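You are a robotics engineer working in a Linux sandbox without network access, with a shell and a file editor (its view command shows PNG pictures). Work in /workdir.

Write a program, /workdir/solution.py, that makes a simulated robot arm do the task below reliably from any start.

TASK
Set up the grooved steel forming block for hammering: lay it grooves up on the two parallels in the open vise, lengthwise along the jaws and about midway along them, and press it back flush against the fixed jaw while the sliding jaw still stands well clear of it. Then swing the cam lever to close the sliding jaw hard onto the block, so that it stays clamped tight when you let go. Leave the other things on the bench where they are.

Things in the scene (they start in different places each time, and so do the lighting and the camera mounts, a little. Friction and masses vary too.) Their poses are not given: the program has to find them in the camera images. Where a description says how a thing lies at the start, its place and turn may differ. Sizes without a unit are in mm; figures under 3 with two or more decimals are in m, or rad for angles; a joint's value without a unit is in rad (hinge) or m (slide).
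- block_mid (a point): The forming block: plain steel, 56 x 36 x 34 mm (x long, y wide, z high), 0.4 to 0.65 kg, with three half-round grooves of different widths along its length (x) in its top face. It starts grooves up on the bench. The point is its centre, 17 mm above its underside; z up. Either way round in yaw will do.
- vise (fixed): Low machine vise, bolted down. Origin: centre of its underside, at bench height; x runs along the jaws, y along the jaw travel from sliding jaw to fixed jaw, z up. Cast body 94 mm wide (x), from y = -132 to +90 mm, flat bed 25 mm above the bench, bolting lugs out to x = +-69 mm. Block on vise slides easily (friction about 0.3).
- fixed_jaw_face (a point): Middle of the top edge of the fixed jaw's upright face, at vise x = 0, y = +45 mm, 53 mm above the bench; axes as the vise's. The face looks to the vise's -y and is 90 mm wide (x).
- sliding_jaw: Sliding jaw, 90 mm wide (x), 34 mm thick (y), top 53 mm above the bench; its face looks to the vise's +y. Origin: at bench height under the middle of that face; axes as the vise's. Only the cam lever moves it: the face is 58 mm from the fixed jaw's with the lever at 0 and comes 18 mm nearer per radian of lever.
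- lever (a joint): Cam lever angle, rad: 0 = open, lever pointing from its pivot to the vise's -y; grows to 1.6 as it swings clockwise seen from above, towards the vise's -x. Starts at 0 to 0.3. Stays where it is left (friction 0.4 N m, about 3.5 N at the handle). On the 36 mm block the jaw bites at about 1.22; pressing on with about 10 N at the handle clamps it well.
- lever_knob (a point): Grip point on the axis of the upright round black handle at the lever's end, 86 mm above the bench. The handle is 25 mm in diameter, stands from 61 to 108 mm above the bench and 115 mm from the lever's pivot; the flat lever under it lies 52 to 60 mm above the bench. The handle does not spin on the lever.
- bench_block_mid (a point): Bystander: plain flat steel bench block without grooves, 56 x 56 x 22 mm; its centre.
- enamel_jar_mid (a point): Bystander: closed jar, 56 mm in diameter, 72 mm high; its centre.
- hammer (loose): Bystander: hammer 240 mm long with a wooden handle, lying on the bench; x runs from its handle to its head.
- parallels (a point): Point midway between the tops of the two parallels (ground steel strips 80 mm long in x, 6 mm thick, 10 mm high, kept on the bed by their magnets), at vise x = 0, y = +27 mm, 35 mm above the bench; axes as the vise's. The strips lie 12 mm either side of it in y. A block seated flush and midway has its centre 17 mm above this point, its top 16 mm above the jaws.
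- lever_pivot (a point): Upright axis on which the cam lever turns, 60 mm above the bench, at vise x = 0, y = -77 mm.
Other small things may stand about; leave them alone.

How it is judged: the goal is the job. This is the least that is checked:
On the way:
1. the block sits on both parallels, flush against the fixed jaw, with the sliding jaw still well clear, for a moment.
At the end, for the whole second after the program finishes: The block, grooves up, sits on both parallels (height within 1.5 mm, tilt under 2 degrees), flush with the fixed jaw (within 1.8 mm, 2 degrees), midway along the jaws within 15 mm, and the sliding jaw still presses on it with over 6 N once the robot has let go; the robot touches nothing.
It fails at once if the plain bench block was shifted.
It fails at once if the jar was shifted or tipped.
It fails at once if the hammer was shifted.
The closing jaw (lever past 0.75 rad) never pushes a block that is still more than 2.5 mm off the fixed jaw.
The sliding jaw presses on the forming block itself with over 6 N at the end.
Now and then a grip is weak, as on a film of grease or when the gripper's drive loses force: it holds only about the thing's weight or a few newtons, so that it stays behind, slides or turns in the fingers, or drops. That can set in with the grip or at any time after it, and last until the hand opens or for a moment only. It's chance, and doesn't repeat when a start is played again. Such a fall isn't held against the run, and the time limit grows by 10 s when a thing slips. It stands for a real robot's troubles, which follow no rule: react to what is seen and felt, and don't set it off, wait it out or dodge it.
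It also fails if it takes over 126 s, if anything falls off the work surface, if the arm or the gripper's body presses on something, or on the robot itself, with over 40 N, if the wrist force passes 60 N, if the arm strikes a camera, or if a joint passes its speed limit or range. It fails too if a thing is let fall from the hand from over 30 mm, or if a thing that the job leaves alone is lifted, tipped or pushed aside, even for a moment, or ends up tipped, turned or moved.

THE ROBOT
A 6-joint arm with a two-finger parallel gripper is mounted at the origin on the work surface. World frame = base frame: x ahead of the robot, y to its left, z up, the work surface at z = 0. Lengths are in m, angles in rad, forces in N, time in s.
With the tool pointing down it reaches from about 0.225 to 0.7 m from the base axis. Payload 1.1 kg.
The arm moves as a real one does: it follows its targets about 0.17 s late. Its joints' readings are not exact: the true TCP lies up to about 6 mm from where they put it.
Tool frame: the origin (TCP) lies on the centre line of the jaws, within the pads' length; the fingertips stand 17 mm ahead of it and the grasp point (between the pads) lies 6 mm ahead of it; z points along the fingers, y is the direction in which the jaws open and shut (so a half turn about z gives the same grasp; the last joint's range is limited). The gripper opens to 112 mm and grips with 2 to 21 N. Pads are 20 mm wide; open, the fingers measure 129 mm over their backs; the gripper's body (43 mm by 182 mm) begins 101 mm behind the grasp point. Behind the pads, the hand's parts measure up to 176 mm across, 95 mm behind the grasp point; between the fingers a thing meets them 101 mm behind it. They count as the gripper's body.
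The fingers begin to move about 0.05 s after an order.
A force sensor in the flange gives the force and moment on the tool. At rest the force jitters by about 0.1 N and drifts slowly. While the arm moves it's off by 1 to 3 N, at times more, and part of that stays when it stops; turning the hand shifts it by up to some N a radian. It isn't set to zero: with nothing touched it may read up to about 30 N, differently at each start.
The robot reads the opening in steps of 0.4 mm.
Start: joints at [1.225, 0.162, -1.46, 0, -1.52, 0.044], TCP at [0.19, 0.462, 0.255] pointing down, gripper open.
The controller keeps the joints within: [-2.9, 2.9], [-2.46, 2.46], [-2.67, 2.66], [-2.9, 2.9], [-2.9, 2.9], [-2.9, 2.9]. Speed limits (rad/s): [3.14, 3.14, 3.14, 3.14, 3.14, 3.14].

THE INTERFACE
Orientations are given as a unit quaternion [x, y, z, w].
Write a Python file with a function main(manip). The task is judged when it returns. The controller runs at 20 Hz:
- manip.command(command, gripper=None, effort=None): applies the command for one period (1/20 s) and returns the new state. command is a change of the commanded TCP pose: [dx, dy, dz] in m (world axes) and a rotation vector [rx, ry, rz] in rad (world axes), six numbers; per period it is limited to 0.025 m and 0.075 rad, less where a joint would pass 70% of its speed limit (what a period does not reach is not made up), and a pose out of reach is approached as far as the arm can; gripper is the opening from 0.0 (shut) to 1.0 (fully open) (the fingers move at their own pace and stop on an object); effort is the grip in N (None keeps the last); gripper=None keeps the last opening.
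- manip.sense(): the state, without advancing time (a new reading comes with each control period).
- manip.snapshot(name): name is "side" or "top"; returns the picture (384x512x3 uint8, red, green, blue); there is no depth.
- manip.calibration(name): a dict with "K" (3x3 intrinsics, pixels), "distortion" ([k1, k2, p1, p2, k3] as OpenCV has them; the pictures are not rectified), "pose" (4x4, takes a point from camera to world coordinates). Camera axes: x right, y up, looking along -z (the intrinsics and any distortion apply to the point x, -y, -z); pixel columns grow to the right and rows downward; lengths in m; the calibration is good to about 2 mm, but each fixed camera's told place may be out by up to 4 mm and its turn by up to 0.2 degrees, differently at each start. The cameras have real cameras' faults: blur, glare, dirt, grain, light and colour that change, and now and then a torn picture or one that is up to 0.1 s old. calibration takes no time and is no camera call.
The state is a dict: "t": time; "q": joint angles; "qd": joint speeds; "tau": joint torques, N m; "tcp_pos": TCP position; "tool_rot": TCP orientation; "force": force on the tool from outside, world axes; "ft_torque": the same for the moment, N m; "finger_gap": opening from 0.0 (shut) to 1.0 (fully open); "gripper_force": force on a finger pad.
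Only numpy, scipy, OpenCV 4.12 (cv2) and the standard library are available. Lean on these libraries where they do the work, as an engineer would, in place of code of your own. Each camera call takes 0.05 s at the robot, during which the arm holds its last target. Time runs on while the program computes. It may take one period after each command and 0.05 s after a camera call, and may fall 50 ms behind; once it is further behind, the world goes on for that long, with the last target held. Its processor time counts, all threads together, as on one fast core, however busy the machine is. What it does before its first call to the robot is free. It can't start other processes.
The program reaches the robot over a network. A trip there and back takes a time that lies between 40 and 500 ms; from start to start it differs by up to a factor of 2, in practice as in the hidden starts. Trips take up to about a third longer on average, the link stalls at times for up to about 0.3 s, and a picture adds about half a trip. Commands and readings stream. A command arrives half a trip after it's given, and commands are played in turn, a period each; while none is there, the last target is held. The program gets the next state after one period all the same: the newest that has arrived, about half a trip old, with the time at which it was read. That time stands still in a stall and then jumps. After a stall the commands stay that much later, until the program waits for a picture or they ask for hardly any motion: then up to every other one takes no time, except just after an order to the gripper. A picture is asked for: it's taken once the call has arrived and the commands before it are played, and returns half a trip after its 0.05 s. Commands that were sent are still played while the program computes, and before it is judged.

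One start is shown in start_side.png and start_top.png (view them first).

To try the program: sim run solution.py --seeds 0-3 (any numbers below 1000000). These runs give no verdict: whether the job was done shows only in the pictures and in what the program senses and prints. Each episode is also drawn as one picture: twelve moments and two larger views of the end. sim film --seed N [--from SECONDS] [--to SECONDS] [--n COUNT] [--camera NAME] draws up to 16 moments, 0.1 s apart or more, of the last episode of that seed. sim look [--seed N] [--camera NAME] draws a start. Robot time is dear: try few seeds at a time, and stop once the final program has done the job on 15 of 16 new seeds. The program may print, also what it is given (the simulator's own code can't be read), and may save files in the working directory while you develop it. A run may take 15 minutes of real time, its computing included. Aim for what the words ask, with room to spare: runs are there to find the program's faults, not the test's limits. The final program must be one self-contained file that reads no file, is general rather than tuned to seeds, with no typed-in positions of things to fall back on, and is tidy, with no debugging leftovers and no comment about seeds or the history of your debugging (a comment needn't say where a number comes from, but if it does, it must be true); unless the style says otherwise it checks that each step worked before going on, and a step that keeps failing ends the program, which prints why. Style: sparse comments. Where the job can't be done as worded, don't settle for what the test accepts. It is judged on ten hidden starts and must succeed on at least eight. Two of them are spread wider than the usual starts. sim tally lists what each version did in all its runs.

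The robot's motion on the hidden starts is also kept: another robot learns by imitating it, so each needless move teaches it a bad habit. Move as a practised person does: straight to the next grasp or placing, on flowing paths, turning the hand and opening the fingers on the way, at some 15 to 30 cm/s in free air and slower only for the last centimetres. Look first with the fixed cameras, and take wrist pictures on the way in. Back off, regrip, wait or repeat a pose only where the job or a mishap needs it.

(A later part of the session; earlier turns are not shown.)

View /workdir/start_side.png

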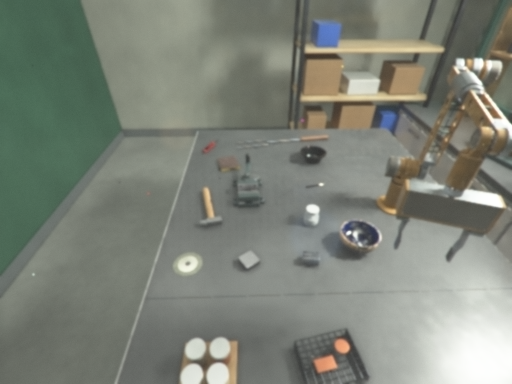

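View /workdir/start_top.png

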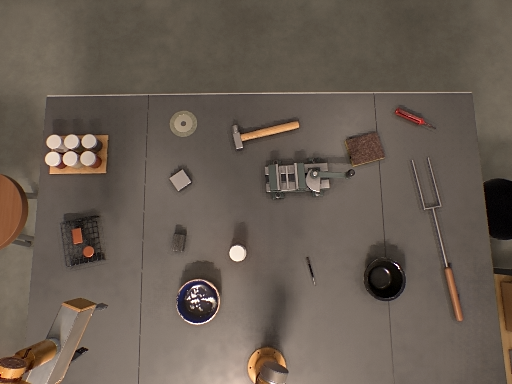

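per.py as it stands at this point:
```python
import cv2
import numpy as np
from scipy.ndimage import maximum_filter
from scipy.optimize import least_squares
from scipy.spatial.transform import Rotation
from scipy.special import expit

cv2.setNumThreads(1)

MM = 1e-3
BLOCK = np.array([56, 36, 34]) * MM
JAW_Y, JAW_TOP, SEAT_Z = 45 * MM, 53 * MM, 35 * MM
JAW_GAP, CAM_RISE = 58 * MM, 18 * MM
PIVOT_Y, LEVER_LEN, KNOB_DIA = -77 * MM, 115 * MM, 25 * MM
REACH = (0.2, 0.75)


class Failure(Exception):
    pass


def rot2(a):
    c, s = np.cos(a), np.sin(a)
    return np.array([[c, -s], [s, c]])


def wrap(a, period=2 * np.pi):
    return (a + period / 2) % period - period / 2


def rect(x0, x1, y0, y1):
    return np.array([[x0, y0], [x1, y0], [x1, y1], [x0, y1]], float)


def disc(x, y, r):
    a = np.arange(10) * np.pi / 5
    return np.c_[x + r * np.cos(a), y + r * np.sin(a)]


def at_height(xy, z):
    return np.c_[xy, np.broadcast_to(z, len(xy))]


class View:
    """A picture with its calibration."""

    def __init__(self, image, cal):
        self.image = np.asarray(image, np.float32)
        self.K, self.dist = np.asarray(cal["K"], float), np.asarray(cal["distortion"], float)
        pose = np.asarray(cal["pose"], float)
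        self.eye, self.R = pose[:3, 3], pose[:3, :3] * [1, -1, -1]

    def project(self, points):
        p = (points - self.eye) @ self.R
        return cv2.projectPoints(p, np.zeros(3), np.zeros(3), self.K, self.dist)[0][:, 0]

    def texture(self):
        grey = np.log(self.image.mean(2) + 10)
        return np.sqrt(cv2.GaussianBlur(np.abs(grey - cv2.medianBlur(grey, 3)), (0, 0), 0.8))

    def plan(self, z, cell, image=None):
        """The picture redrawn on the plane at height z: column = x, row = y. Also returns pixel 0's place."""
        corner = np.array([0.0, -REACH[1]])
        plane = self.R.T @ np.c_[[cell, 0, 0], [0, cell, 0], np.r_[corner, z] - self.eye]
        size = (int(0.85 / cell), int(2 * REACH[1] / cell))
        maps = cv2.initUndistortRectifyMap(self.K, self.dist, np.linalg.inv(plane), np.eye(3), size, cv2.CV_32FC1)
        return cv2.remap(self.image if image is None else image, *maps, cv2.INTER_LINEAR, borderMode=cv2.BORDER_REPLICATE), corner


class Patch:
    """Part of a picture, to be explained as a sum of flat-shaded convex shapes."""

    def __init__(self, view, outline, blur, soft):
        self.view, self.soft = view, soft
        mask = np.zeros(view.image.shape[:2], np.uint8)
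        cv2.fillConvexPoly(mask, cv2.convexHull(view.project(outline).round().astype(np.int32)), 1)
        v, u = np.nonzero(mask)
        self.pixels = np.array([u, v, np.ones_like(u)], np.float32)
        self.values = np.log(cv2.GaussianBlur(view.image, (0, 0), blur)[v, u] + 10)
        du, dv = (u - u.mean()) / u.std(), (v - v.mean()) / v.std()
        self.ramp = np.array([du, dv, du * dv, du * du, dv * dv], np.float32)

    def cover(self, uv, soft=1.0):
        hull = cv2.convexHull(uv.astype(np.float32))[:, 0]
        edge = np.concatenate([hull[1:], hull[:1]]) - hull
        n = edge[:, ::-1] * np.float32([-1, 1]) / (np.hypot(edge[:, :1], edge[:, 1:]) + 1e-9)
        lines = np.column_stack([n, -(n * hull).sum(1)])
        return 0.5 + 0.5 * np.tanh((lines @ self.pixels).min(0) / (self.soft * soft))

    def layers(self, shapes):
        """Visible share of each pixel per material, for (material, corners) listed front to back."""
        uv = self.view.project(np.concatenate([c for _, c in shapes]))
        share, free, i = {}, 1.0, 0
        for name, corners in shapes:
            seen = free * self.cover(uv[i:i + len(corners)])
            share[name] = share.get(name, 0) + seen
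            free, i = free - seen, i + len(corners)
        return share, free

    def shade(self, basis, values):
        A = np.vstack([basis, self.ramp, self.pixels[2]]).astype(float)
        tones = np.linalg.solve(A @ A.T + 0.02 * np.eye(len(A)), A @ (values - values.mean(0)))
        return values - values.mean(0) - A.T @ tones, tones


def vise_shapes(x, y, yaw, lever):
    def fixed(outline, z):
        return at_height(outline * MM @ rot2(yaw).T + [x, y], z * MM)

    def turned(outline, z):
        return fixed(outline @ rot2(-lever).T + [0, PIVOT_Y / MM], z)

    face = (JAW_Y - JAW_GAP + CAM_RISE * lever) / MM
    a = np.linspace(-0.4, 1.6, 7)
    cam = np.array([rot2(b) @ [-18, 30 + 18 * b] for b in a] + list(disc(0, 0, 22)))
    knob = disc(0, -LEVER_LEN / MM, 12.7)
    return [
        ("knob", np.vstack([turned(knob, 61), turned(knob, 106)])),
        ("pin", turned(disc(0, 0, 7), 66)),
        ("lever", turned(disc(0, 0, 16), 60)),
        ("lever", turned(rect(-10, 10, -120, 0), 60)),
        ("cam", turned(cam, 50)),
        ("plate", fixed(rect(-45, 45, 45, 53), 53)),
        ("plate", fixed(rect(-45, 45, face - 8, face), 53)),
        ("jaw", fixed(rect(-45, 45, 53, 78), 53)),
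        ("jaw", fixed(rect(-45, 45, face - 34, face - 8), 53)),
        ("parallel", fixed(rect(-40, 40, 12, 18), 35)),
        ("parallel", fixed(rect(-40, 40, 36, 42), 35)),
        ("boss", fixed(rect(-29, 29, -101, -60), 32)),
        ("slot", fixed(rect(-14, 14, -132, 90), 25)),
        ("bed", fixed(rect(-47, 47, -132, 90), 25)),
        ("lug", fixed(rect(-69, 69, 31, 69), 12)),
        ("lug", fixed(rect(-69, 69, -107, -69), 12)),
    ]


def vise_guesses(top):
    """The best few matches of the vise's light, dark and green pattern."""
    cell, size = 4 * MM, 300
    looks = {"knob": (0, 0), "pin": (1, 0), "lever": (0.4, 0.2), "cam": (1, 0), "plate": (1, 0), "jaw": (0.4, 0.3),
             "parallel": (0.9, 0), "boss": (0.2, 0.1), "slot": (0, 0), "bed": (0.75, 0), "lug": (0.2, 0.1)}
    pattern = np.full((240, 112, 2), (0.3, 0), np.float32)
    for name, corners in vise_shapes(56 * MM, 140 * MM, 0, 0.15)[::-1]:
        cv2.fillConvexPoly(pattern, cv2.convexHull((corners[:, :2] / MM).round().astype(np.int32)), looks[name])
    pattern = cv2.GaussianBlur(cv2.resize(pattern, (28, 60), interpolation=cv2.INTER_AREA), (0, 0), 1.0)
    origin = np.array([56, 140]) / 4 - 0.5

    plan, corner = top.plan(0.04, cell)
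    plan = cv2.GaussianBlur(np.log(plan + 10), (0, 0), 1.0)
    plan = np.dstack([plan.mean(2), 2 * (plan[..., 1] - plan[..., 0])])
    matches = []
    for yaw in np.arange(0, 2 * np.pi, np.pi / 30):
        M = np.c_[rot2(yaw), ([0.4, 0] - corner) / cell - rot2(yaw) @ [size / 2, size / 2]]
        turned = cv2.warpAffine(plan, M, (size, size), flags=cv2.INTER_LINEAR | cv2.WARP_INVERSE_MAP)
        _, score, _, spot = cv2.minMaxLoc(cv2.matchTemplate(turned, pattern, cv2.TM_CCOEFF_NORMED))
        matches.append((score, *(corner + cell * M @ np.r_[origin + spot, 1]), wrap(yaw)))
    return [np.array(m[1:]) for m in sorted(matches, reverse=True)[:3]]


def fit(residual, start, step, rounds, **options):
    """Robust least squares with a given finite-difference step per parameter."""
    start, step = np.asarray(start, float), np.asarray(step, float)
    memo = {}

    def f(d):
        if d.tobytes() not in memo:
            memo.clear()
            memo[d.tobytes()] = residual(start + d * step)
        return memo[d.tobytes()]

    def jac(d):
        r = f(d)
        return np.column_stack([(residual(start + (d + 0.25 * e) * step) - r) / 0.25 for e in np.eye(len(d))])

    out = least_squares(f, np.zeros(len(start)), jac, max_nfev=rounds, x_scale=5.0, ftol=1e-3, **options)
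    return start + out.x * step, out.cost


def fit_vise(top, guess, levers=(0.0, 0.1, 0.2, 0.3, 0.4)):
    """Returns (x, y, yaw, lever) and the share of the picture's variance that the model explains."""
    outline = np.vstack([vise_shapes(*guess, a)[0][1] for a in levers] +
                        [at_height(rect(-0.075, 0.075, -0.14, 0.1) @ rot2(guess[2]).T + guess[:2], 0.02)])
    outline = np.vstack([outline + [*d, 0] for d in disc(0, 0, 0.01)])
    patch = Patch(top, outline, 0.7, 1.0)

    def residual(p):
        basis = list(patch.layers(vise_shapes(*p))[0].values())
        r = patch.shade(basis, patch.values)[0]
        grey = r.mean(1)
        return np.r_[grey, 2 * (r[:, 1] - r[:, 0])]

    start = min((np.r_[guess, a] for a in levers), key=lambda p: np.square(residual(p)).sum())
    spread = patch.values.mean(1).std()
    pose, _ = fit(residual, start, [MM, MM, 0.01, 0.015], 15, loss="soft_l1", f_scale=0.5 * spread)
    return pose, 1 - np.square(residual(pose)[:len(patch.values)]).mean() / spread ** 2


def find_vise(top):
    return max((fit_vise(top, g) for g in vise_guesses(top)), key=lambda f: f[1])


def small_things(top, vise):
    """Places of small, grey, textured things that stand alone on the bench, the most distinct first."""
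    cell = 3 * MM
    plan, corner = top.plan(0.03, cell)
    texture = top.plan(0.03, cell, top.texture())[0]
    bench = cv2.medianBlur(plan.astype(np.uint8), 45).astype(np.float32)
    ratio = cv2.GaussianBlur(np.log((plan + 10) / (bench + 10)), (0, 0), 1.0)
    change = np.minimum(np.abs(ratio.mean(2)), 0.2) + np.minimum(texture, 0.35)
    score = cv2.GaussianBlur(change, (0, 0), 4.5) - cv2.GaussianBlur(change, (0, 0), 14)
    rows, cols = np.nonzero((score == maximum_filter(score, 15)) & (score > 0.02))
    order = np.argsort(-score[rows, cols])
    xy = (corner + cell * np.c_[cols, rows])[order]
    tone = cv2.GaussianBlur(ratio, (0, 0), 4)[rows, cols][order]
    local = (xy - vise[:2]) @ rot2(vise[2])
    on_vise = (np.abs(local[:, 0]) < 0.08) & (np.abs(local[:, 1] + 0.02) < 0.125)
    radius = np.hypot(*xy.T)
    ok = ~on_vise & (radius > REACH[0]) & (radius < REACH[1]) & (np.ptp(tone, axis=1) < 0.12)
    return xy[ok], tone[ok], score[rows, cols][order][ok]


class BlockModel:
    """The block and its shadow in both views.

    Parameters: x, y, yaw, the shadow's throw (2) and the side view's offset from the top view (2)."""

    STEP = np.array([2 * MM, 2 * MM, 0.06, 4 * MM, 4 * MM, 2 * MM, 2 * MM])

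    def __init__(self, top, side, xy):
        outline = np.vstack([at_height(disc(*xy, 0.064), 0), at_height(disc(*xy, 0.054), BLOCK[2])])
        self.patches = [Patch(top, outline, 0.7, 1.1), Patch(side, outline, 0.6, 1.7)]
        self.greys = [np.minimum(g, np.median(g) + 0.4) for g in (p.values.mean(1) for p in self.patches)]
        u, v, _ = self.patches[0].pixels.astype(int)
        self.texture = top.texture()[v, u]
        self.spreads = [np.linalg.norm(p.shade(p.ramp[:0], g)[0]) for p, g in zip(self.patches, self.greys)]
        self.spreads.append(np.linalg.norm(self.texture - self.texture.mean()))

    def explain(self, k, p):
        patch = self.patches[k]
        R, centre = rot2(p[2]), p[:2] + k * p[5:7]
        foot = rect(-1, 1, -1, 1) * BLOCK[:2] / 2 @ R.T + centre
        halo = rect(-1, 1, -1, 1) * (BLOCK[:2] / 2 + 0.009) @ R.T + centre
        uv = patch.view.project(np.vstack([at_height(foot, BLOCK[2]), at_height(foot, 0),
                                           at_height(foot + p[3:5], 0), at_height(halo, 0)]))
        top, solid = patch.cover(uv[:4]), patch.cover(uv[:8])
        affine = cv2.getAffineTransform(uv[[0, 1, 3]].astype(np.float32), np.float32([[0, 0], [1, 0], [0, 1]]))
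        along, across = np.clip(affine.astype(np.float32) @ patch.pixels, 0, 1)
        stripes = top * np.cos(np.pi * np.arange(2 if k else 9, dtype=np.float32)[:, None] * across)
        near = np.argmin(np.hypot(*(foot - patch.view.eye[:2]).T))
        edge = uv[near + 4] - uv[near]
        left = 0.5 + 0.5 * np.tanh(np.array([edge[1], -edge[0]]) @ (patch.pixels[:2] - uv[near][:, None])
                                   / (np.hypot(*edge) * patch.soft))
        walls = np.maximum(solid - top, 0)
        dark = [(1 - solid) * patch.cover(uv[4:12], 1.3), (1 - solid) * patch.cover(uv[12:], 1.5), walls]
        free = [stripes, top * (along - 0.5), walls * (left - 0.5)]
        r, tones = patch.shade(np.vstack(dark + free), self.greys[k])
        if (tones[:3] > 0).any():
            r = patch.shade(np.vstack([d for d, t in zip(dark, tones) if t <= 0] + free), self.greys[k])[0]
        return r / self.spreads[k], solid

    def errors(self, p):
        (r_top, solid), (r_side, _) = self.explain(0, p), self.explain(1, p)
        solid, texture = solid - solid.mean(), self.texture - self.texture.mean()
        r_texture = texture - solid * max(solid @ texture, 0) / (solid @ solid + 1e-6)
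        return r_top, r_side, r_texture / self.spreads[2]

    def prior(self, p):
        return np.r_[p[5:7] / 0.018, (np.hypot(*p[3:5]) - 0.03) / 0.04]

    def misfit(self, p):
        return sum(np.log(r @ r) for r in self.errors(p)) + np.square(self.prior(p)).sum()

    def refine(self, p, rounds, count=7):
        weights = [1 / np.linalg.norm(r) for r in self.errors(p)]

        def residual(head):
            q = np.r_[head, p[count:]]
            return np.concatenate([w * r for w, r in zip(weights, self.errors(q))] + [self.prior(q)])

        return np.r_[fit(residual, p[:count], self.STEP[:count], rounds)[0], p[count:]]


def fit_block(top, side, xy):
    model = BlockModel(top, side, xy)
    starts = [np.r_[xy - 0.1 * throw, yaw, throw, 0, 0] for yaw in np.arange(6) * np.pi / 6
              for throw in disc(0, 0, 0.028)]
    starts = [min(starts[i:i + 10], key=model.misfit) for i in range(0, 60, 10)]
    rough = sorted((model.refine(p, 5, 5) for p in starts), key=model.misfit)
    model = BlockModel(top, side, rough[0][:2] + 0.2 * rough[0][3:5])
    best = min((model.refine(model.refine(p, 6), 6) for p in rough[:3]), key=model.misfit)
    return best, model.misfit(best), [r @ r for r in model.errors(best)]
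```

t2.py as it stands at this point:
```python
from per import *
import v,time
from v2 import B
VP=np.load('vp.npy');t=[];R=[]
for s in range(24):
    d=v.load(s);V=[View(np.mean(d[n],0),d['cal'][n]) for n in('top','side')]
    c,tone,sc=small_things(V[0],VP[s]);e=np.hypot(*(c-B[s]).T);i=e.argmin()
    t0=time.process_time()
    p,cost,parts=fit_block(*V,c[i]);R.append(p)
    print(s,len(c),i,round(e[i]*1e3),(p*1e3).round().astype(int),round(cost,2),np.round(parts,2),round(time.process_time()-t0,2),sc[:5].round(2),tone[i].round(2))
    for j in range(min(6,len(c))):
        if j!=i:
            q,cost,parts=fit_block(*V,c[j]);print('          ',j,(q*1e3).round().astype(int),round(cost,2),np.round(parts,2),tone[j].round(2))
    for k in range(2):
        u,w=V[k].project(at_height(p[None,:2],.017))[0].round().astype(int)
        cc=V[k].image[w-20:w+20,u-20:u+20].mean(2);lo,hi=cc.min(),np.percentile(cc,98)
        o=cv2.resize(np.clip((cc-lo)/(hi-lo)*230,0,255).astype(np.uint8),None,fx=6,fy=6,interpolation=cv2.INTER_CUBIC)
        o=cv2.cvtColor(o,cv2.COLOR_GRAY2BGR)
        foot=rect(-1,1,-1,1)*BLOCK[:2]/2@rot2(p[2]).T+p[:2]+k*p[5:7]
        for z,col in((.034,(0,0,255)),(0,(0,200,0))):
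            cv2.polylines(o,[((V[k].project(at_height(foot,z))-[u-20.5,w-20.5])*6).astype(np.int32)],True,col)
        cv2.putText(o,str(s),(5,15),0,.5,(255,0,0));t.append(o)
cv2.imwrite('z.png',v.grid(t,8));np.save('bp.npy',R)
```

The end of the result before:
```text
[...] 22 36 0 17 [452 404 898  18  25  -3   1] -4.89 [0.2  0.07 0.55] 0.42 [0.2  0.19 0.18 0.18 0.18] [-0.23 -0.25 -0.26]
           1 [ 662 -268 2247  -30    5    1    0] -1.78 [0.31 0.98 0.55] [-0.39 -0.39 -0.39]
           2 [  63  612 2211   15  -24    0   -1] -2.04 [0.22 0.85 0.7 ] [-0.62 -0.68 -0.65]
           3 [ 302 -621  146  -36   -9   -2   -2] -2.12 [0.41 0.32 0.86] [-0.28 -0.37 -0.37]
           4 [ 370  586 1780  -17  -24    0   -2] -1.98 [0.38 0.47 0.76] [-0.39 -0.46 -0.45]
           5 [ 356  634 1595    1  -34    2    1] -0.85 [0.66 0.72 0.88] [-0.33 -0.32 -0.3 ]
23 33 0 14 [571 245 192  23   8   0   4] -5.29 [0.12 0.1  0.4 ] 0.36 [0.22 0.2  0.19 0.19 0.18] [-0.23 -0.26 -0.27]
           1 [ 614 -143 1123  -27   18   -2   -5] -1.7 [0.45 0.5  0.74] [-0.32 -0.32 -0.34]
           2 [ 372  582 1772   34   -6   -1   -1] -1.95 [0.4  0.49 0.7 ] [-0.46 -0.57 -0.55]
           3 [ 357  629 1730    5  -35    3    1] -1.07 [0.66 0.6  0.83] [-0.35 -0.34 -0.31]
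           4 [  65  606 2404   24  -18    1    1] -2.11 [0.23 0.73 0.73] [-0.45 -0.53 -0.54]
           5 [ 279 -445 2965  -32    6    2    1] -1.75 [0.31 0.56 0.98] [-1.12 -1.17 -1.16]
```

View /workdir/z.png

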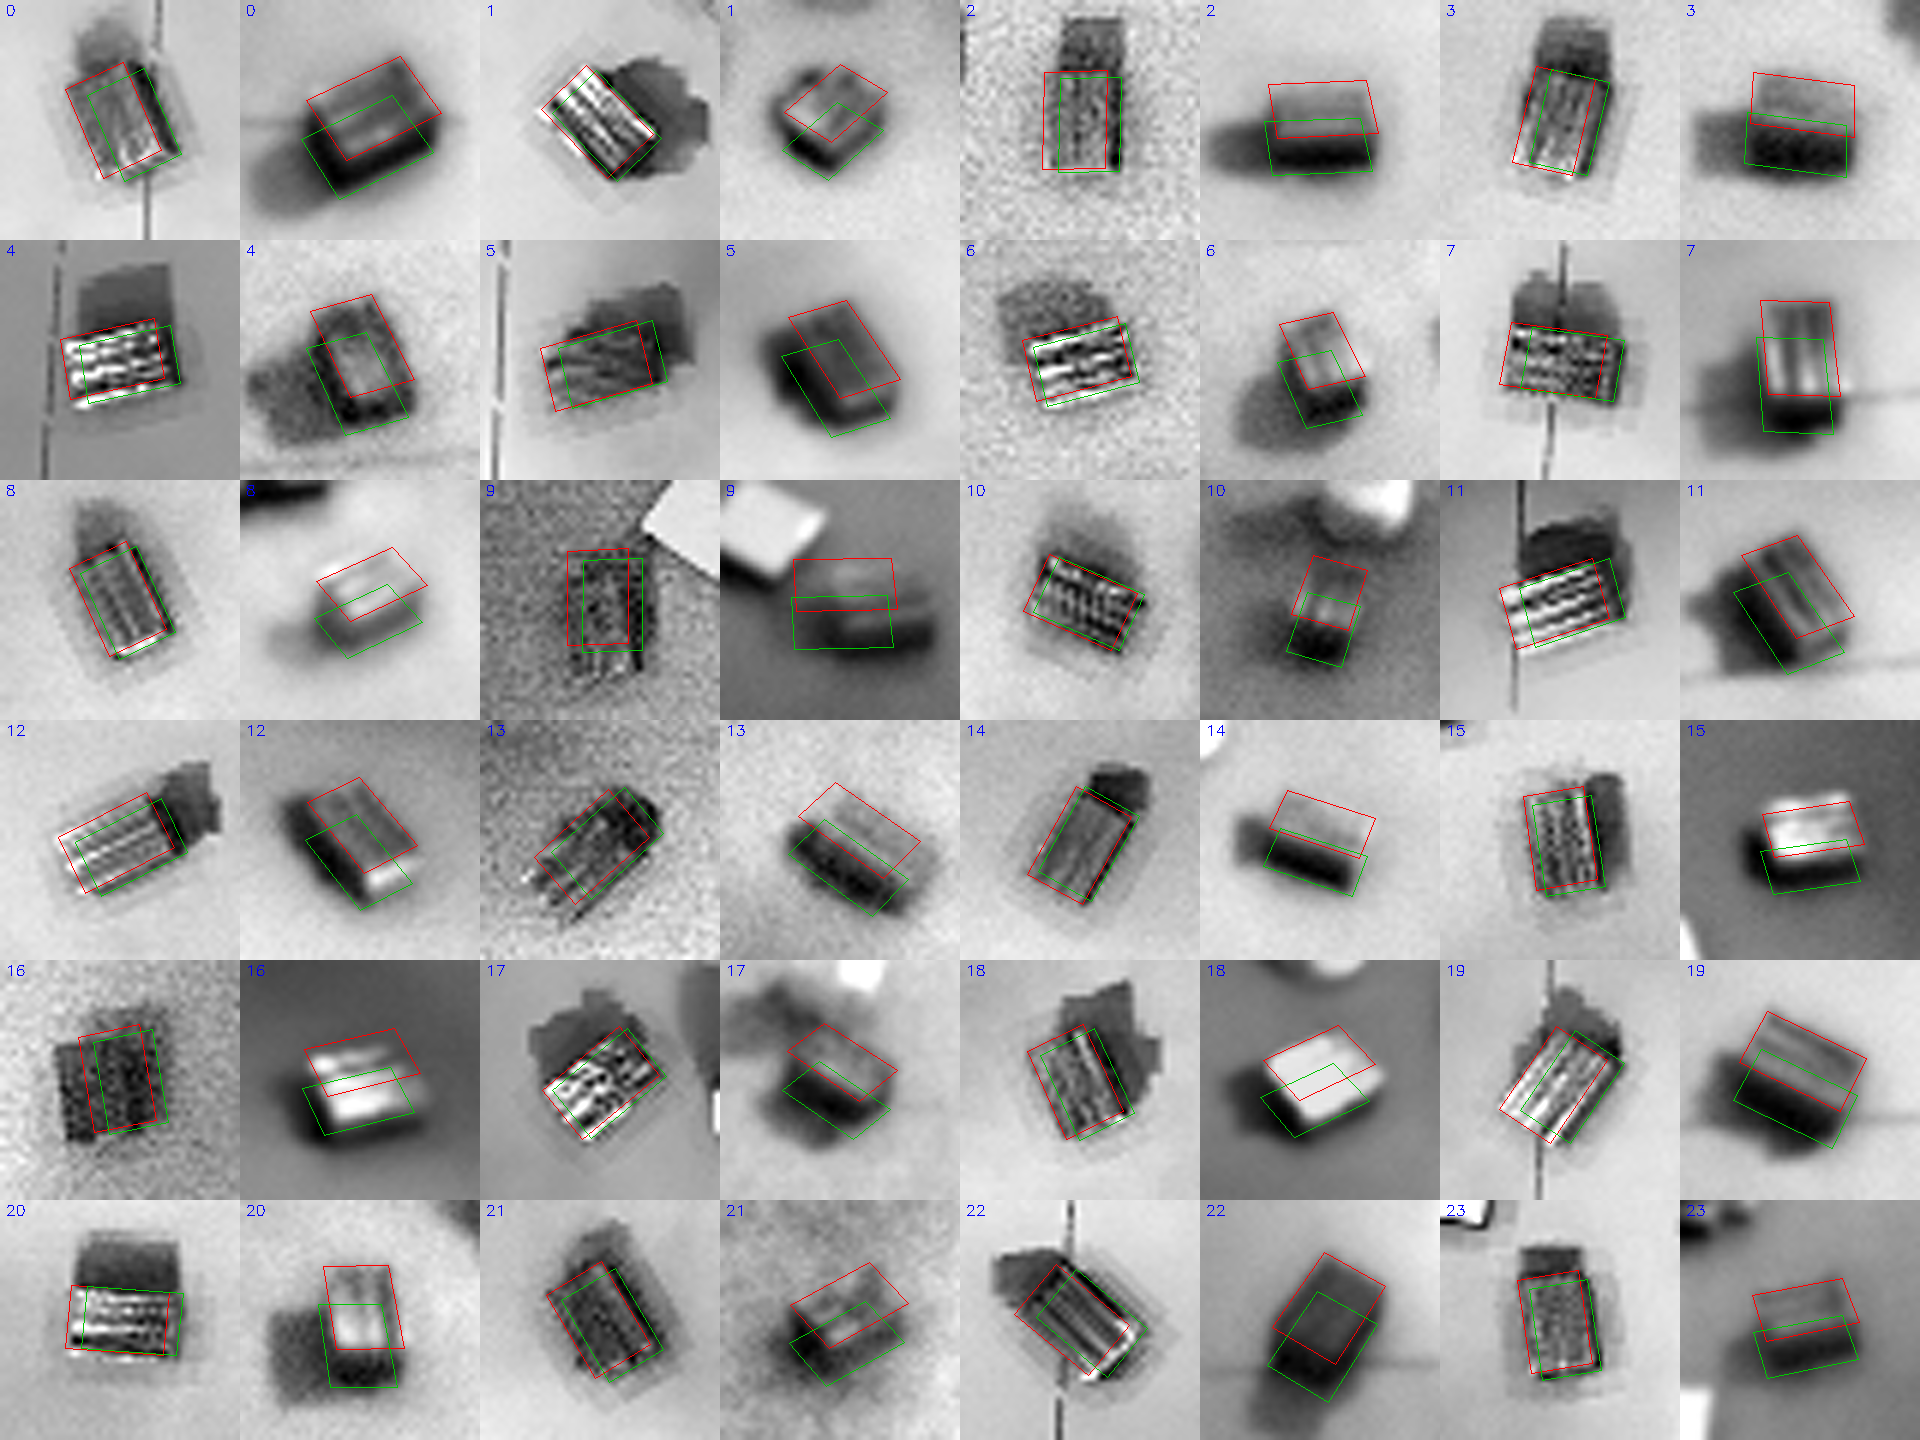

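```bash
cd /workdir; python3 - <<'E'
s=open('per.py').read()
s=s.replace('''    def __init__(self, view, outline, blur, soft):
        self.view, self.soft = view, soft
        mask = np.zeros(view.image.shape[:2], np.uint8)
        cv2.fillConvexPoly(mask, cv2.convexHull(view.project(outline).round().astype(np.int32)), 1)
''','''    def __init__(self, view, outline, blur, soft, without=()):
        self.view, self.soft = view, soft
        mask = np.zeros(view.image.shape[:2], np.uint8)
        for corners in [outline, *without]:
            hull = cv2.convexHull(view.project(corners).round().astype(np.int32))
            cv2.fillConvexPoly(mask, hull, int(corners is outline))
''')
a=s.index("def small_things");b=s.index("class BlockModel")
s=s[:a]+'''def find_shadow(top, vise):
    """How far the block's shadow is thrown, judged from the shadow of the vise."""
    shapes = vise_shapes(*vise)
    outline = at_height(rect(-0.14, 0.14, -0.27, 0.15) @ rot2(vise[2]).T + vise[:2], 0)
    patch = Patch(top, outline, 1.0, 1.5, [corners for _, corners in shapes])
    grey = patch.values.mean(1)
    grey = np.minimum(grey, np.median(grey) + 0.15)
    casters = [np.vstack([c, c * [1, 1, 0.85 * (name in ("knob", "lever"))]]) for name, c in shapes
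               if name in ("knob", "lever", "jaw", "bed")]

    def darkness(throw):
        shadow = 1 - patch.layers([("", at_height(c[:, :2] + c[:, 2:] * throw / BLOCK[2], 0)) for c in casters])[1]
        r, tones = patch.shade(shadow, grey)
        return r @ r if tones[0] < 0 else np.inf

    return min((rot2(a) @ [r, 0] for r in (0.02, 0.032) for a in np.arange(18) * np.pi / 9), key=darkness)


def survey(top, vise):
    """Places where the block may be, the most likely first, and outlines of things that are not the block."""
    cell = 3 * MM
    plan, corner = top.plan(0.03, cell)
    bench = cv2.medianBlur(plan.astype(np.uint8), 45).astype(np.float32)
    ratio = cv2.GaussianBlur(np.log((plan + 10) / (bench + 10)), (0, 0), 1.0)

    brush = cv2.getStructuringElement(cv2.MORPH_ELLIPSE, (15, 15))
    bright = cv2.morphologyEx((ratio.mean(2) > 0.07).astype(np.uint8), cv2.MORPH_OPEN, brush)
    bright = cv2.dilate(bright, cv2.getStructuringElement(cv2.MORPH_ELLIPSE, (9, 9)))
    others = [corner + cell * cv2.convexHull(c)[:, 0]
              for c in cv2.findContours(bright, cv2.RETR_EXTERNAL, cv2.CHAIN_APPROX_SIMPLE)[0]
              if cv2.contourArea(c) * cell ** 2 < 0.1 ** 2]
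    others.append(rect(-0.075, 0.075, -0.21, 0.1) @ rot2(vise[2]).T + vise[:2])

    change = np.minimum(np.abs(ratio.mean(2)), 0.2) + np.minimum(top.plan(0.03, cell, top.texture())[0], 0.35)
    score = cv2.GaussianBlur(change, (0, 0), 4.5) - cv2.GaussianBlur(change, (0, 0), 14)
    tone = cv2.GaussianBlur(ratio, (0, 0), 4)
    steel = (np.ptp(tone, axis=2) < 0.12) & (tone.mean(2) > -0.8)
    rows, cols = np.nonzero((score == maximum_filter(score, 15)) & (score > 0.04) & steel)
    places = (corner + cell * np.c_[cols, rows])[np.argsort(-score[rows, cols])]
    places = [xy for xy in places if REACH[0] < np.hypot(*xy) < REACH[1]
              and all(cv2.pointPolygonTest(o.astype(np.float32), xy, False) < 0 for o in others)]
    return places, [np.vstack([at_height(o, 0), at_height(o, 0.03)]) for o in others]


'''+s[b:]
s=s.replace("def __init__(self, top, side, xy):","def __init__(self, top, side, xy, throw, others):\n        self.throw = throw")
s=s.replace("[Patch(top, outline, 0.7, 1.1), Patch(side, outline, 0.6, 1.7)]","[Patch(top, outline, 0.7, 1.1, others), Patch(side, outline, 0.6, 1.7, others)]")
s=s.replace("(np.hypot(*p[3:5]) - 0.03) / 0.04]","(p[3:5] - self.throw) / 0.04]")
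a=s.index("def fit_block")
s=s[:a]+'''def find_block(top, side, vise):
    throw = find_shadow(top, vise)
    places, others = survey(top, vise)
    found = []
    for xy in places[:8]:
        model = BlockModel(top, side, xy, throw, others)
        starts = [np.r_[xy - back * throw, yaw, throw, 0, 0]
                  for yaw in np.arange(8) * np.pi / 8 for back in (0, 0.35, 0.7)]
        rough = sorted((model.refine(p, 5, 3) for p in sorted(starts, key=model.misfit)[:8]), key=model.misfit)
        model = BlockModel(top, side, rough[0][:2] + 0.2 * throw, throw, others)
        best = min((model.refine(model.refine(p, 6), 6) for p in rough[:3]), key=model.misfit)
        found.append((model.misfit(best), best, [r@r for r in model.errors(best)],throw))
    return found
'''
open('per.py','w').write(s)
s=open('t2.py').read()
a=s.index("    c,tone");b=s.index("    for k in range(2)")
s=s[:a]+'''    t0=time.process_time()
    F=find_block(*V,VP[s]);i=np.argmin([f[0] for f in F]);cost,p,parts,th=F[i];R.append(p)
    print(s,i,(p*1e3).round().astype(int),(th*1e3).round(),np.round([f[0] for f in F],1),np.round(parts,2),round(time.process_time()-t0,2))
'''+s[b:]
open('t2.py','w').write(s)
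E
export OMP_NUM_THREADS=1 OPENBLAS_NUM_THREADS=1; python3 t2.py
```

View /workdir/z.png

```text
0 0 [485 433 451  31  13  -3   2] [32.  0.] [-4.8 -2.  -1.6 -2.2 -0.9 -1.4 -3.4 -1.6] [0.14 0.08 0.62] 2.51
1 0 [462 217 766   9 -34   4  -1] [ 16. -28.] [-4.5 -1.5 -1.4 -1.2 -3.9 -1.2 -2.1 -0.9] [0.19 0.21 0.26] 2.66
2 4 [ 467   86 -118   25    0    0    5] [ 30. -11.] [-4.9 -2.2 -2.2 -1.1 -5.  -2.5 -2.2 -0.9] [0.14 0.05 0.76] 2.6
3 0 [ 426  334 3062   27   -4    3    3] [ 30. -11.] [-4.7 -2.1 -2.2 -1.  -1.4 -1.5 -2.9 -1.7] [0.23 0.09 0.43] 2.5
4 0 [ 489  371 1795   38    7    1    2] [32.  0.] [-4.9 -1.9 -1.  -2.3 -1.9 -1.6 -1.2 -1.6] [0.18 0.21 0.17] 2.75
5 0 [ 362  355 1844   19  -13    1    3] [ 25. -21.] [-4.2 -1.7 -1.1 -1.3 -1.5 -2.5 -1.8 -1.1] [0.14 0.23 0.41] 2.67
6 0 [ 539  193 1831   29   24    1    4] [25. 21.] [-4.5 -1.8 -1.6 -4.1 -2.5 -0.8 -1.8 -1.6] [0.26 0.14 0.29] 2.59
7 0 [ 447  408 1464   30   10    2    2] [32.  0.] [-3.9 -1.7 -2.  -1.5 -1.  -3.4 -2.  -1.7] [0.28 0.19 0.36] 2.67
8 0 [492 235 471  30  12  -3   0] [30. 11.] [-4.8 -1.8 -1.2 -1.5 -3.  -3.6 -1.4 -1.4] [0.18 0.1  0.44] 2.75
9 0 [ 452  100 2827   29   -9    2    3] [ 30. -11.] [-3.5 -1.9 -1.9 -3.4 -1.2 -1.2 -0.6 -1.1] [0.16 0.22 0.76] 2.47
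10 0 [ 438  186 1155   33    4   -2    7] [32.  0.] [-4.6 -0.9 -2.2 -3.1 -2.3 -3.5 -1.7 -1.8] [0.34 0.15 0.17] 2.55
11 0 [ 371  387 1880   29    0    6    0] [ 30. -11.] [-5.2 -1.  -2.3 -1.4 -1.4 -1.1 -1.3 -1.4] [0.11 0.14 0.28] 2.8
12 0 [ 497  336 2069   20  -20    2   -1] [ 25. -21.] [-5.9 -1.7 -3.3 -1.2 -2.2 -1.3 -1.7 -2. ] [0.08 0.11 0.29] 2.65
13 0 [ 320  341 2351   14  -10    0   -2] [ 25. -21.] [-3.9 -1.5 -1.1 -3.2 -1.1 -1.6 -2.3 -0.9] [0.17 0.15 0.69] 3.14
14 0 [ 377  196 2656   18  -10    2   -1] [ 25. -21.] [-5.  -2.1 -1.8 -2.  -1.2 -1.4 -1.4 -1.9] [0.12 0.08 0.56] 3.11
15 0 [552 207 186  14 -15  -3   6] [ 16. -28.] [-5.6 -1.2 -1.7 -1.3 -3.3 -1.5 -1.9 -1.5] [0.11 0.15 0.19] 3.01
16 0 [459 286 143  19 -17   4   3] [ 25. -21.] [-4.3 -2.9 -1.3 -1.3 -1.9 -1.5 -3.2 -1.3] [0.16 0.12 0.63] 2.55
17 0 [ 417  196 2305   26   15    3   -3] [32.  0.] [-4.  -1.7 -1.4 -2.3 -1.7 -3.2 -1.7 -2.6] [0.33 0.25 0.19] 2.8
18 0 [441 248 482  29 -15   2   0] [ 25. -21.] [-5.2 -1.9 -1.3 -1.6 -1.2 -3.  -2.9 -2.5] [0.14 0.11 0.33] 2.55
19 0 [ 447  406 2591   23    6    3   -2] [32.  0.] [-4.9 -2.2 -1.7 -1.3 -1.7 -1.7 -3.1 -2. ] [0.2  0.09 0.35] 2.84
20 0 [ 420  331 1502   29    5    3    2] [32.  0.] [-5.9 -2.1 -2.  -1.  -1.5 -1.8 -1.3 -2.2] [0.13 0.1  0.21] 3.06
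21 0 [517 307 547  29   3  -3   0] [32.  0.] [-4.1 -2.1 -2.  -1.1 -1.6 -3.3 -1.8 -2. ] [0.2  0.22 0.36] 3.45
22 0 [452 404 917  20  28  -2   1] [25. 21.] [-4.6 -1.8 -1.8 -1.6 -0.9 -1.9 -1.2 -3.1] [0.23 0.07 0.58] 3.37
23 0 [571 245 211  23   7   0   4] [32.  0.] [-5.1 -1.8 -0.9 -2.4 -1.9 -1.7 -3.1 -2.4] [0.13 0.1  0.4 ] 3.45
```

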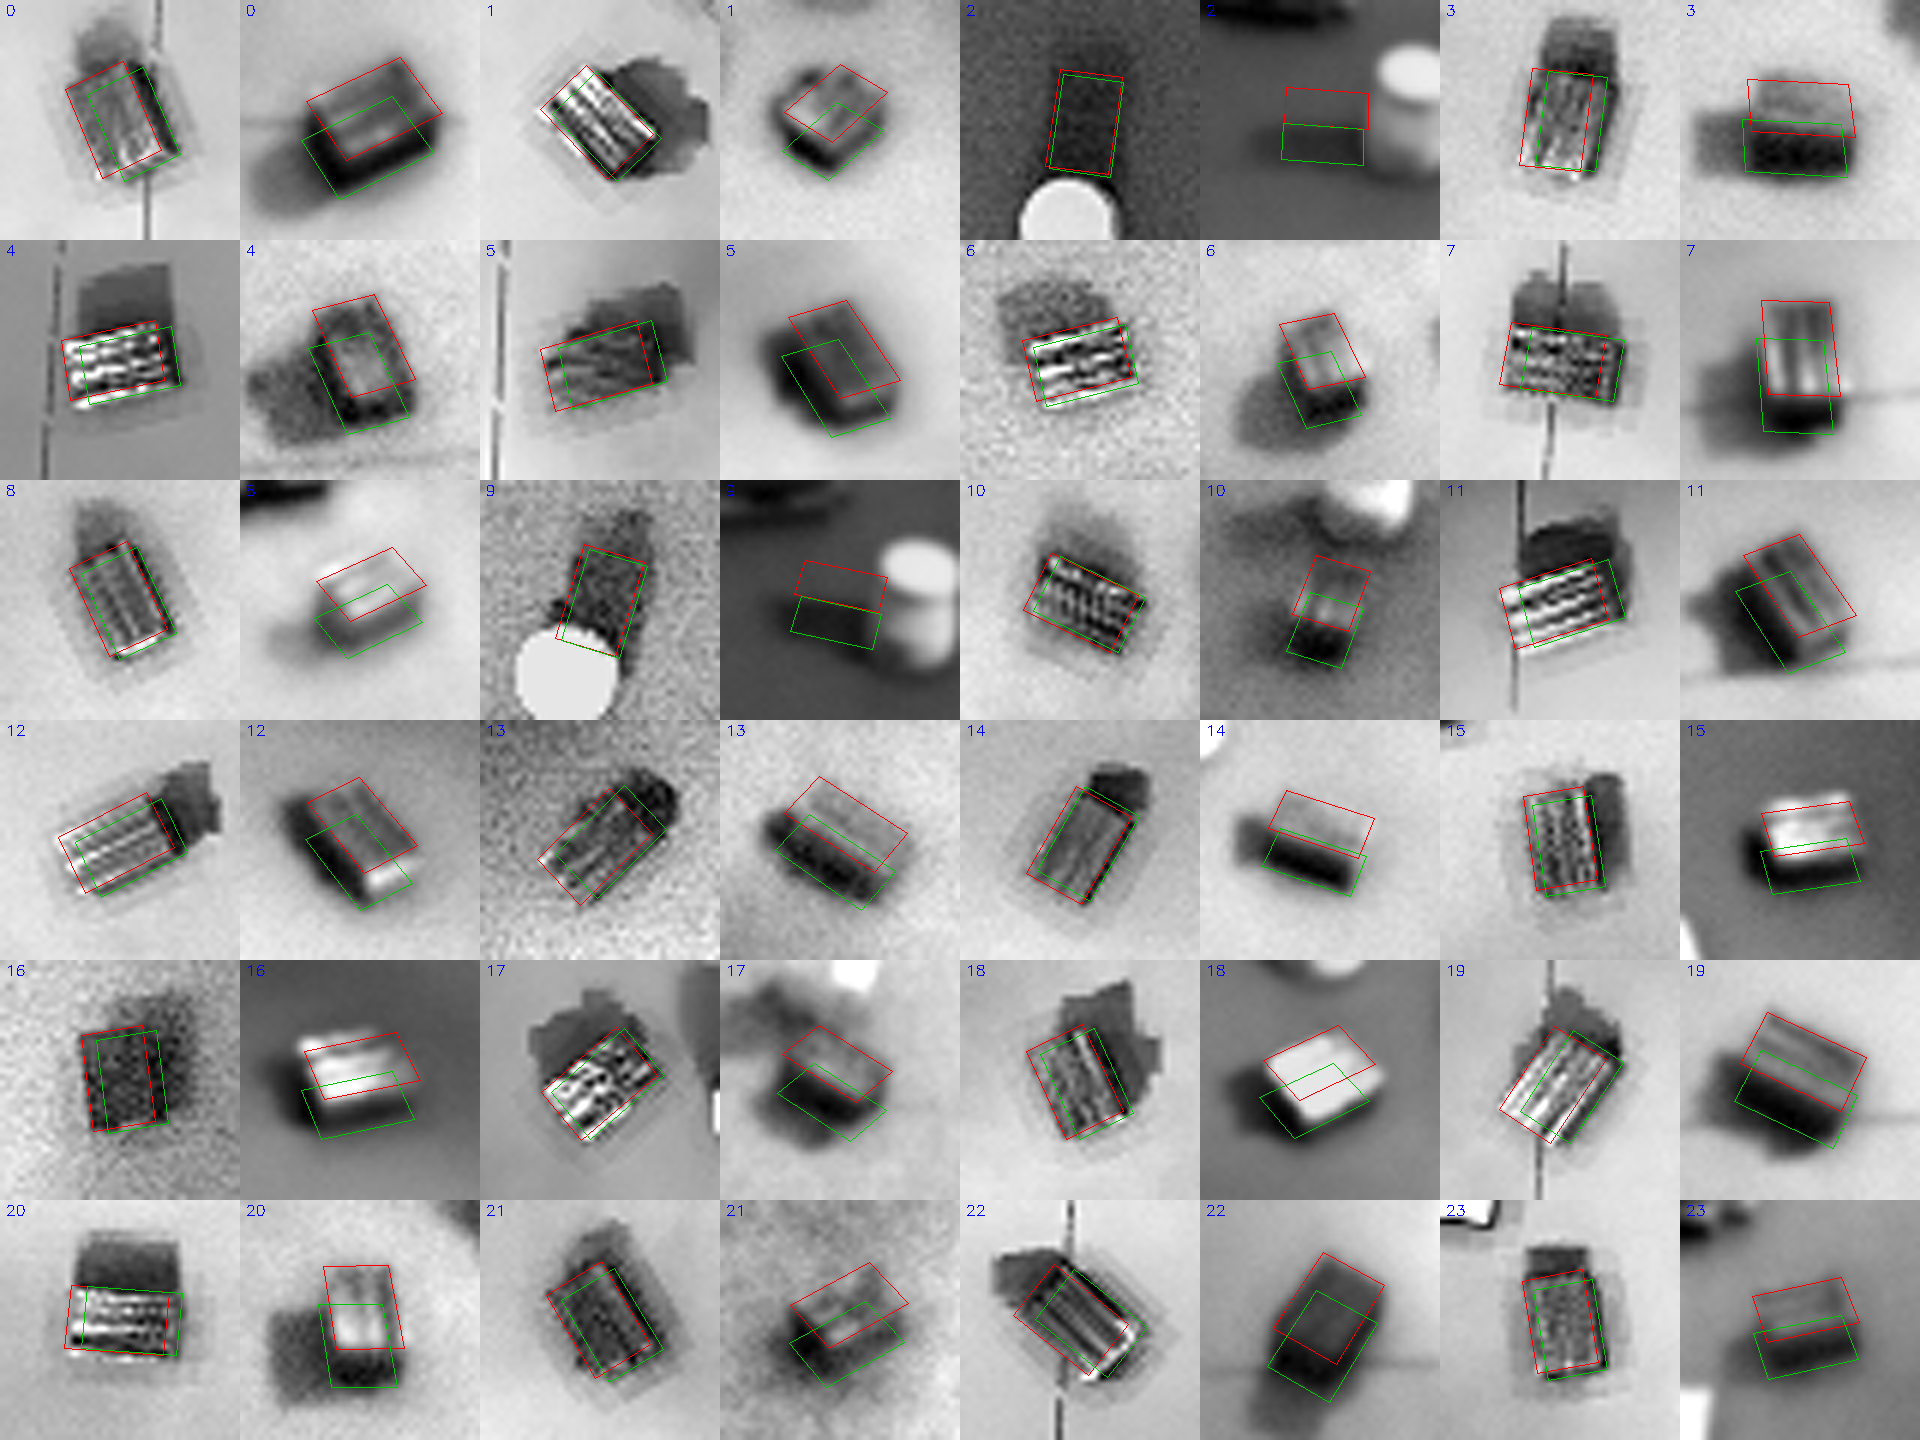

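```bash
cd /workdir; python3 - <<'E'
s=open('per.py').read()
s=s.replace('''def survey(top, vise):''','''def find_jar(top, side):
    """The white lid is the bright disc that lies at the same place in both views at the jar's height."""
    cell = 4 * MM
    scores = []
    for view in (top, side):
        plan, corner = view.plan(JAR_HEIGHT, cell)
        white = np.log(plan.min(2) + 10)
        lid = cv2.erode(cv2.GaussianBlur(white, (0, 0), 1.0), cv2.getStructuringElement(cv2.MORPH_ELLIPSE, (7, 7)))
        scores.append(np.maximum(lid - cv2.GaussianBlur(white, (0, 0), 10), 0))
    rows, cols = np.indices(white.shape)
    xy = corner + cell * np.dstack([cols, rows])
    radius = np.linalg.norm(xy, axis=2)
    score = (scores[0] + 0.03) * scores[1] * (radius > REACH[0]) * (radius < REACH[1] - 0.1)
    return xy.reshape(-1, 2)[np.argmax(cv2.GaussianBlur(score, (0, 0), 1.5))]


def survey(top, vise, jar, throw):''')
s=s.replace("REACH = (0.2, 0.75)","JAR_RADIUS, JAR_HEIGHT = 28 * MM, 72 * MM\nREACH = (0.2, 0.75)")
s=s.replace('''    others.append(rect(''','''    others.append(cv2.convexHull(np.float32([*disc(*jar, JAR_RADIUS + 0.012),
                                             *disc(*(jar + 1.7 * throw), JAR_RADIUS)]))[:, 0])
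    others.append(rect(''')
s=s.replace("def find_block(top, side, vise):","def find_block(top, side, vise, jar):").replace("survey(top, vise)\n","survey(top, vise, jar, throw)\n")
s=s.replace("        return r / self.spreads[k], solid\n","        return r / self.spreads[k], solid\n")
s=s.replace('''    def refine(self, p, rounds''','''    def fill(self, p):
        """Share of the top face that stands out from the bench; thin things have little."""
        patch = self.patches[0]
        foot = rect(-1, 1, -1, 1) * BLOCK[:2] / 2 @ rot2(p[2]).T + p[:2]
        top = patch.cover(patch.view.project(at_height(foot, BLOCK[2])))
        odd = (np.abs(self.greys[0] - np.median(self.greys[0])) > 0.08) | (self.texture > np.median(self.texture) + 0.12)
        return top @ odd / (0.8 * BLOCK[0] * BLOCK[1] * (patch.view.K[0, 0] / patch.view.eye[2]) ** 2+0*top.sum())*0+top@odd/top.sum()

    def refine(self, p, rounds''')
s=s.replace("model.errors(best)],throw))","model.errors(best)],throw,model.fill(best)))").replace("places[:8]","places[:6]")
open('per.py','w').write(s)
s=open('t2.py').read()
s=s.replace("F=find_block(*V,VP[s])","jar=find_jar(*V);F=find_block(*V,VP[s],jar)").replace("parts,th=","parts,th,fi=").replace("(th*1e3).round(),","jar.round(3),").replace("np.round(parts,2),","np.round([f[4] for f in F],2),")
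open('t2.py','w').write(s)
E
export OMP_NUM_THREADS=1 OPENBLAS_NUM_THREADS=1; python3 t2.py
```

```text
0 0 [485 433 451  31  13  -3   2] [0.432 0.058] [-4.8 -2.  -1.6 -2.2 -0.9 -1.4] [0.98 0.83 0.62 0.87 0.86 0.76] 2.06
1 0 [462 217 766   9 -34   4  -1] [0.44  0.062] [-4.5 -1.5 -1.4 -1.2 -3.9 -1.2] [0.98 0.93 0.96 0.74 0.34 0.9 ] 2.04
2 0 [484 343  41  35   1   4   5] [0.408 0.094] [-4.9 -2.2 -2.2 -1.1 -2.5 -2.2] [0.91 0.84 0.88 0.87 0.83 0.8 ] 1.99
3 0 [ 426  334 3062   27   -4    3    3] [0.424 0.118] [-4.7 -2.1 -2.2 -1.  -1.4 -1.5] [0.93 0.81 0.84 0.85 0.86 0.95] 1.94
4 0 [ 489  371 1795   38    7    1    2] [0.444 0.102] [-4.9 -1.9 -1.  -2.3 -1.9 -1.6] [0.99 0.81 0.84 0.88 1.   0.9 ] 2.01
5 0 [ 362  355 1844   19  -13    1    3] [0.36  0.142] [-4.2 -1.7 -1.1 -1.3 -1.5 -2.5] [0.93 0.85 0.93 0.83 0.67 0.61] 2.19
6 0 [ 539  193 1831   29   24    1    4] [0.38 0.09] [-4.5 -1.8 -1.6 -2.5 -0.8 -1.8] [0.98 0.84 0.98 0.65 0.91 0.98] 2.41
7 0 [ 447  408 1464   30   10    2    2] [0.428 0.054] [-3.9 -1.7 -2.  -1.5 -1.  -3.4] [0.96 0.85 0.88 0.84 0.87 0.46] 2.24
8 0 [492 235 471  30  12  -3   0] [0.372 0.058] [-4.8 -1.8 -1.2 -1.5 -3.  -3.6] [0.99 0.83 0.94 0.7  0.82 0.42] 2.18
9 2 [554 328 154  29 -11  -2   5] [0.408 0.122] [-1.9 -1.9 -3.4 -1.2 -1.2 -0.6] [0.81 0.79 0.88 0.74 0.81 0.66] 2.13
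10 0 [ 438  186 1161   32    5   -2    8] [0.396 0.086] [-4.6 -0.9 -2.2 -3.1 -2.3 -3.5] [0.98 0.86 0.85 0.91 0.85 0.45] 2.13
11 0 [ 371  387 1880   29    0    6    0] [0.36  0.118] [-5.2 -1.  -2.3 -1.4 -1.4 -1.1] [0.93 0.78 0.71 0.79 0.93 0.56] 2.27
12 0 [ 497  336 2069   20  -20    2   -1] [0.348 0.126] [-5.9 -1.7 -3.3 -1.2 -2.2 -1.3] [0.98 0.96 0.55 0.75 0.83 0.92] 2.04
13 0 [ 320  341 2351   14  -10    0   -2] [0.36  0.102] [-3.9 -1.5 -1.1 -1.1 -1.6 -2.3] [0.85 0.93 0.97 0.79 0.89 0.56] 2.3
14 0 [ 377  196 2656   18  -10    2   -1] [0.452 0.082] [-5.  -2.1 -1.8 -2.  -1.2 -1.4] [0.97 0.78 0.96 0.85 0.91 0.93] 2.15
15 0 [552 207 186  14 -15  -3   6] [0.38 0.11] [-5.6 -1.2 -1.7 -1.3 -3.3 -1.5] [0.97 0.75 0.97 0.89 0.52 0.82] 2.41
16 0 [459 286 143  19 -17   4   3] [0.42  0.102] [-4.3 -1.3 -1.3 -1.9 -1.5 -3.2] [0.98 0.76 0.94 0.88 0.84 0.46] 2.17
17 0 [ 417  196 2310   26   14    4   -3] [0.404 0.098] [-4.  -1.7 -1.4 -2.3 -1.7 -3.2] [0.99 0.78 0.95 0.82 0.97 0.42] 2.37
18 0 [441 248 482  29 -15   2   0] [0.42  0.114] [-5.2 -1.9 -1.3 -1.6 -1.2 -3. ] [0.98 0.83 0.75 0.84 0.72 0.88] 2.17
19 0 [ 447  406 2591   23    6    3   -2] [0.44 0.09] [-4.9 -2.2 -1.7 -1.3 -1.7 -1.7] [0.99 0.76 0.78 0.92 0.89 0.87] 2.32
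20 0 [ 420  331 1502   29    5    3    2] [0.388 0.07 ] [-5.9 -2.1 -2.  -1.  -1.5 -1.8] [0.93 0.79 0.89 0.88 0.84 0.97] 2.07
21 0 [517 307 547  29   3  -3   0] [0.44  0.042] [-4.1 -2.1 -2.  -1.1 -1.6 -3.3] [0.98 0.97 0.87 0.92 0.9  0.44] 1.98
22 0 [452 404 917  20  28  -2   1] [0.376 0.05 ] [-4.6 -1.8 -1.8 -1.6 -0.9 -1.9] [0.98 0.8  0.74 0.96 0.8  0.84] 2.01
23 0 [571 245 211  23   7   0   4] [0.4   0.106] [-5.1 -1.8 -0.9 -2.4 -1.9 -1.7] [0.99 0.98 0.77 0.93 0.82 1.  ] 2.02
```

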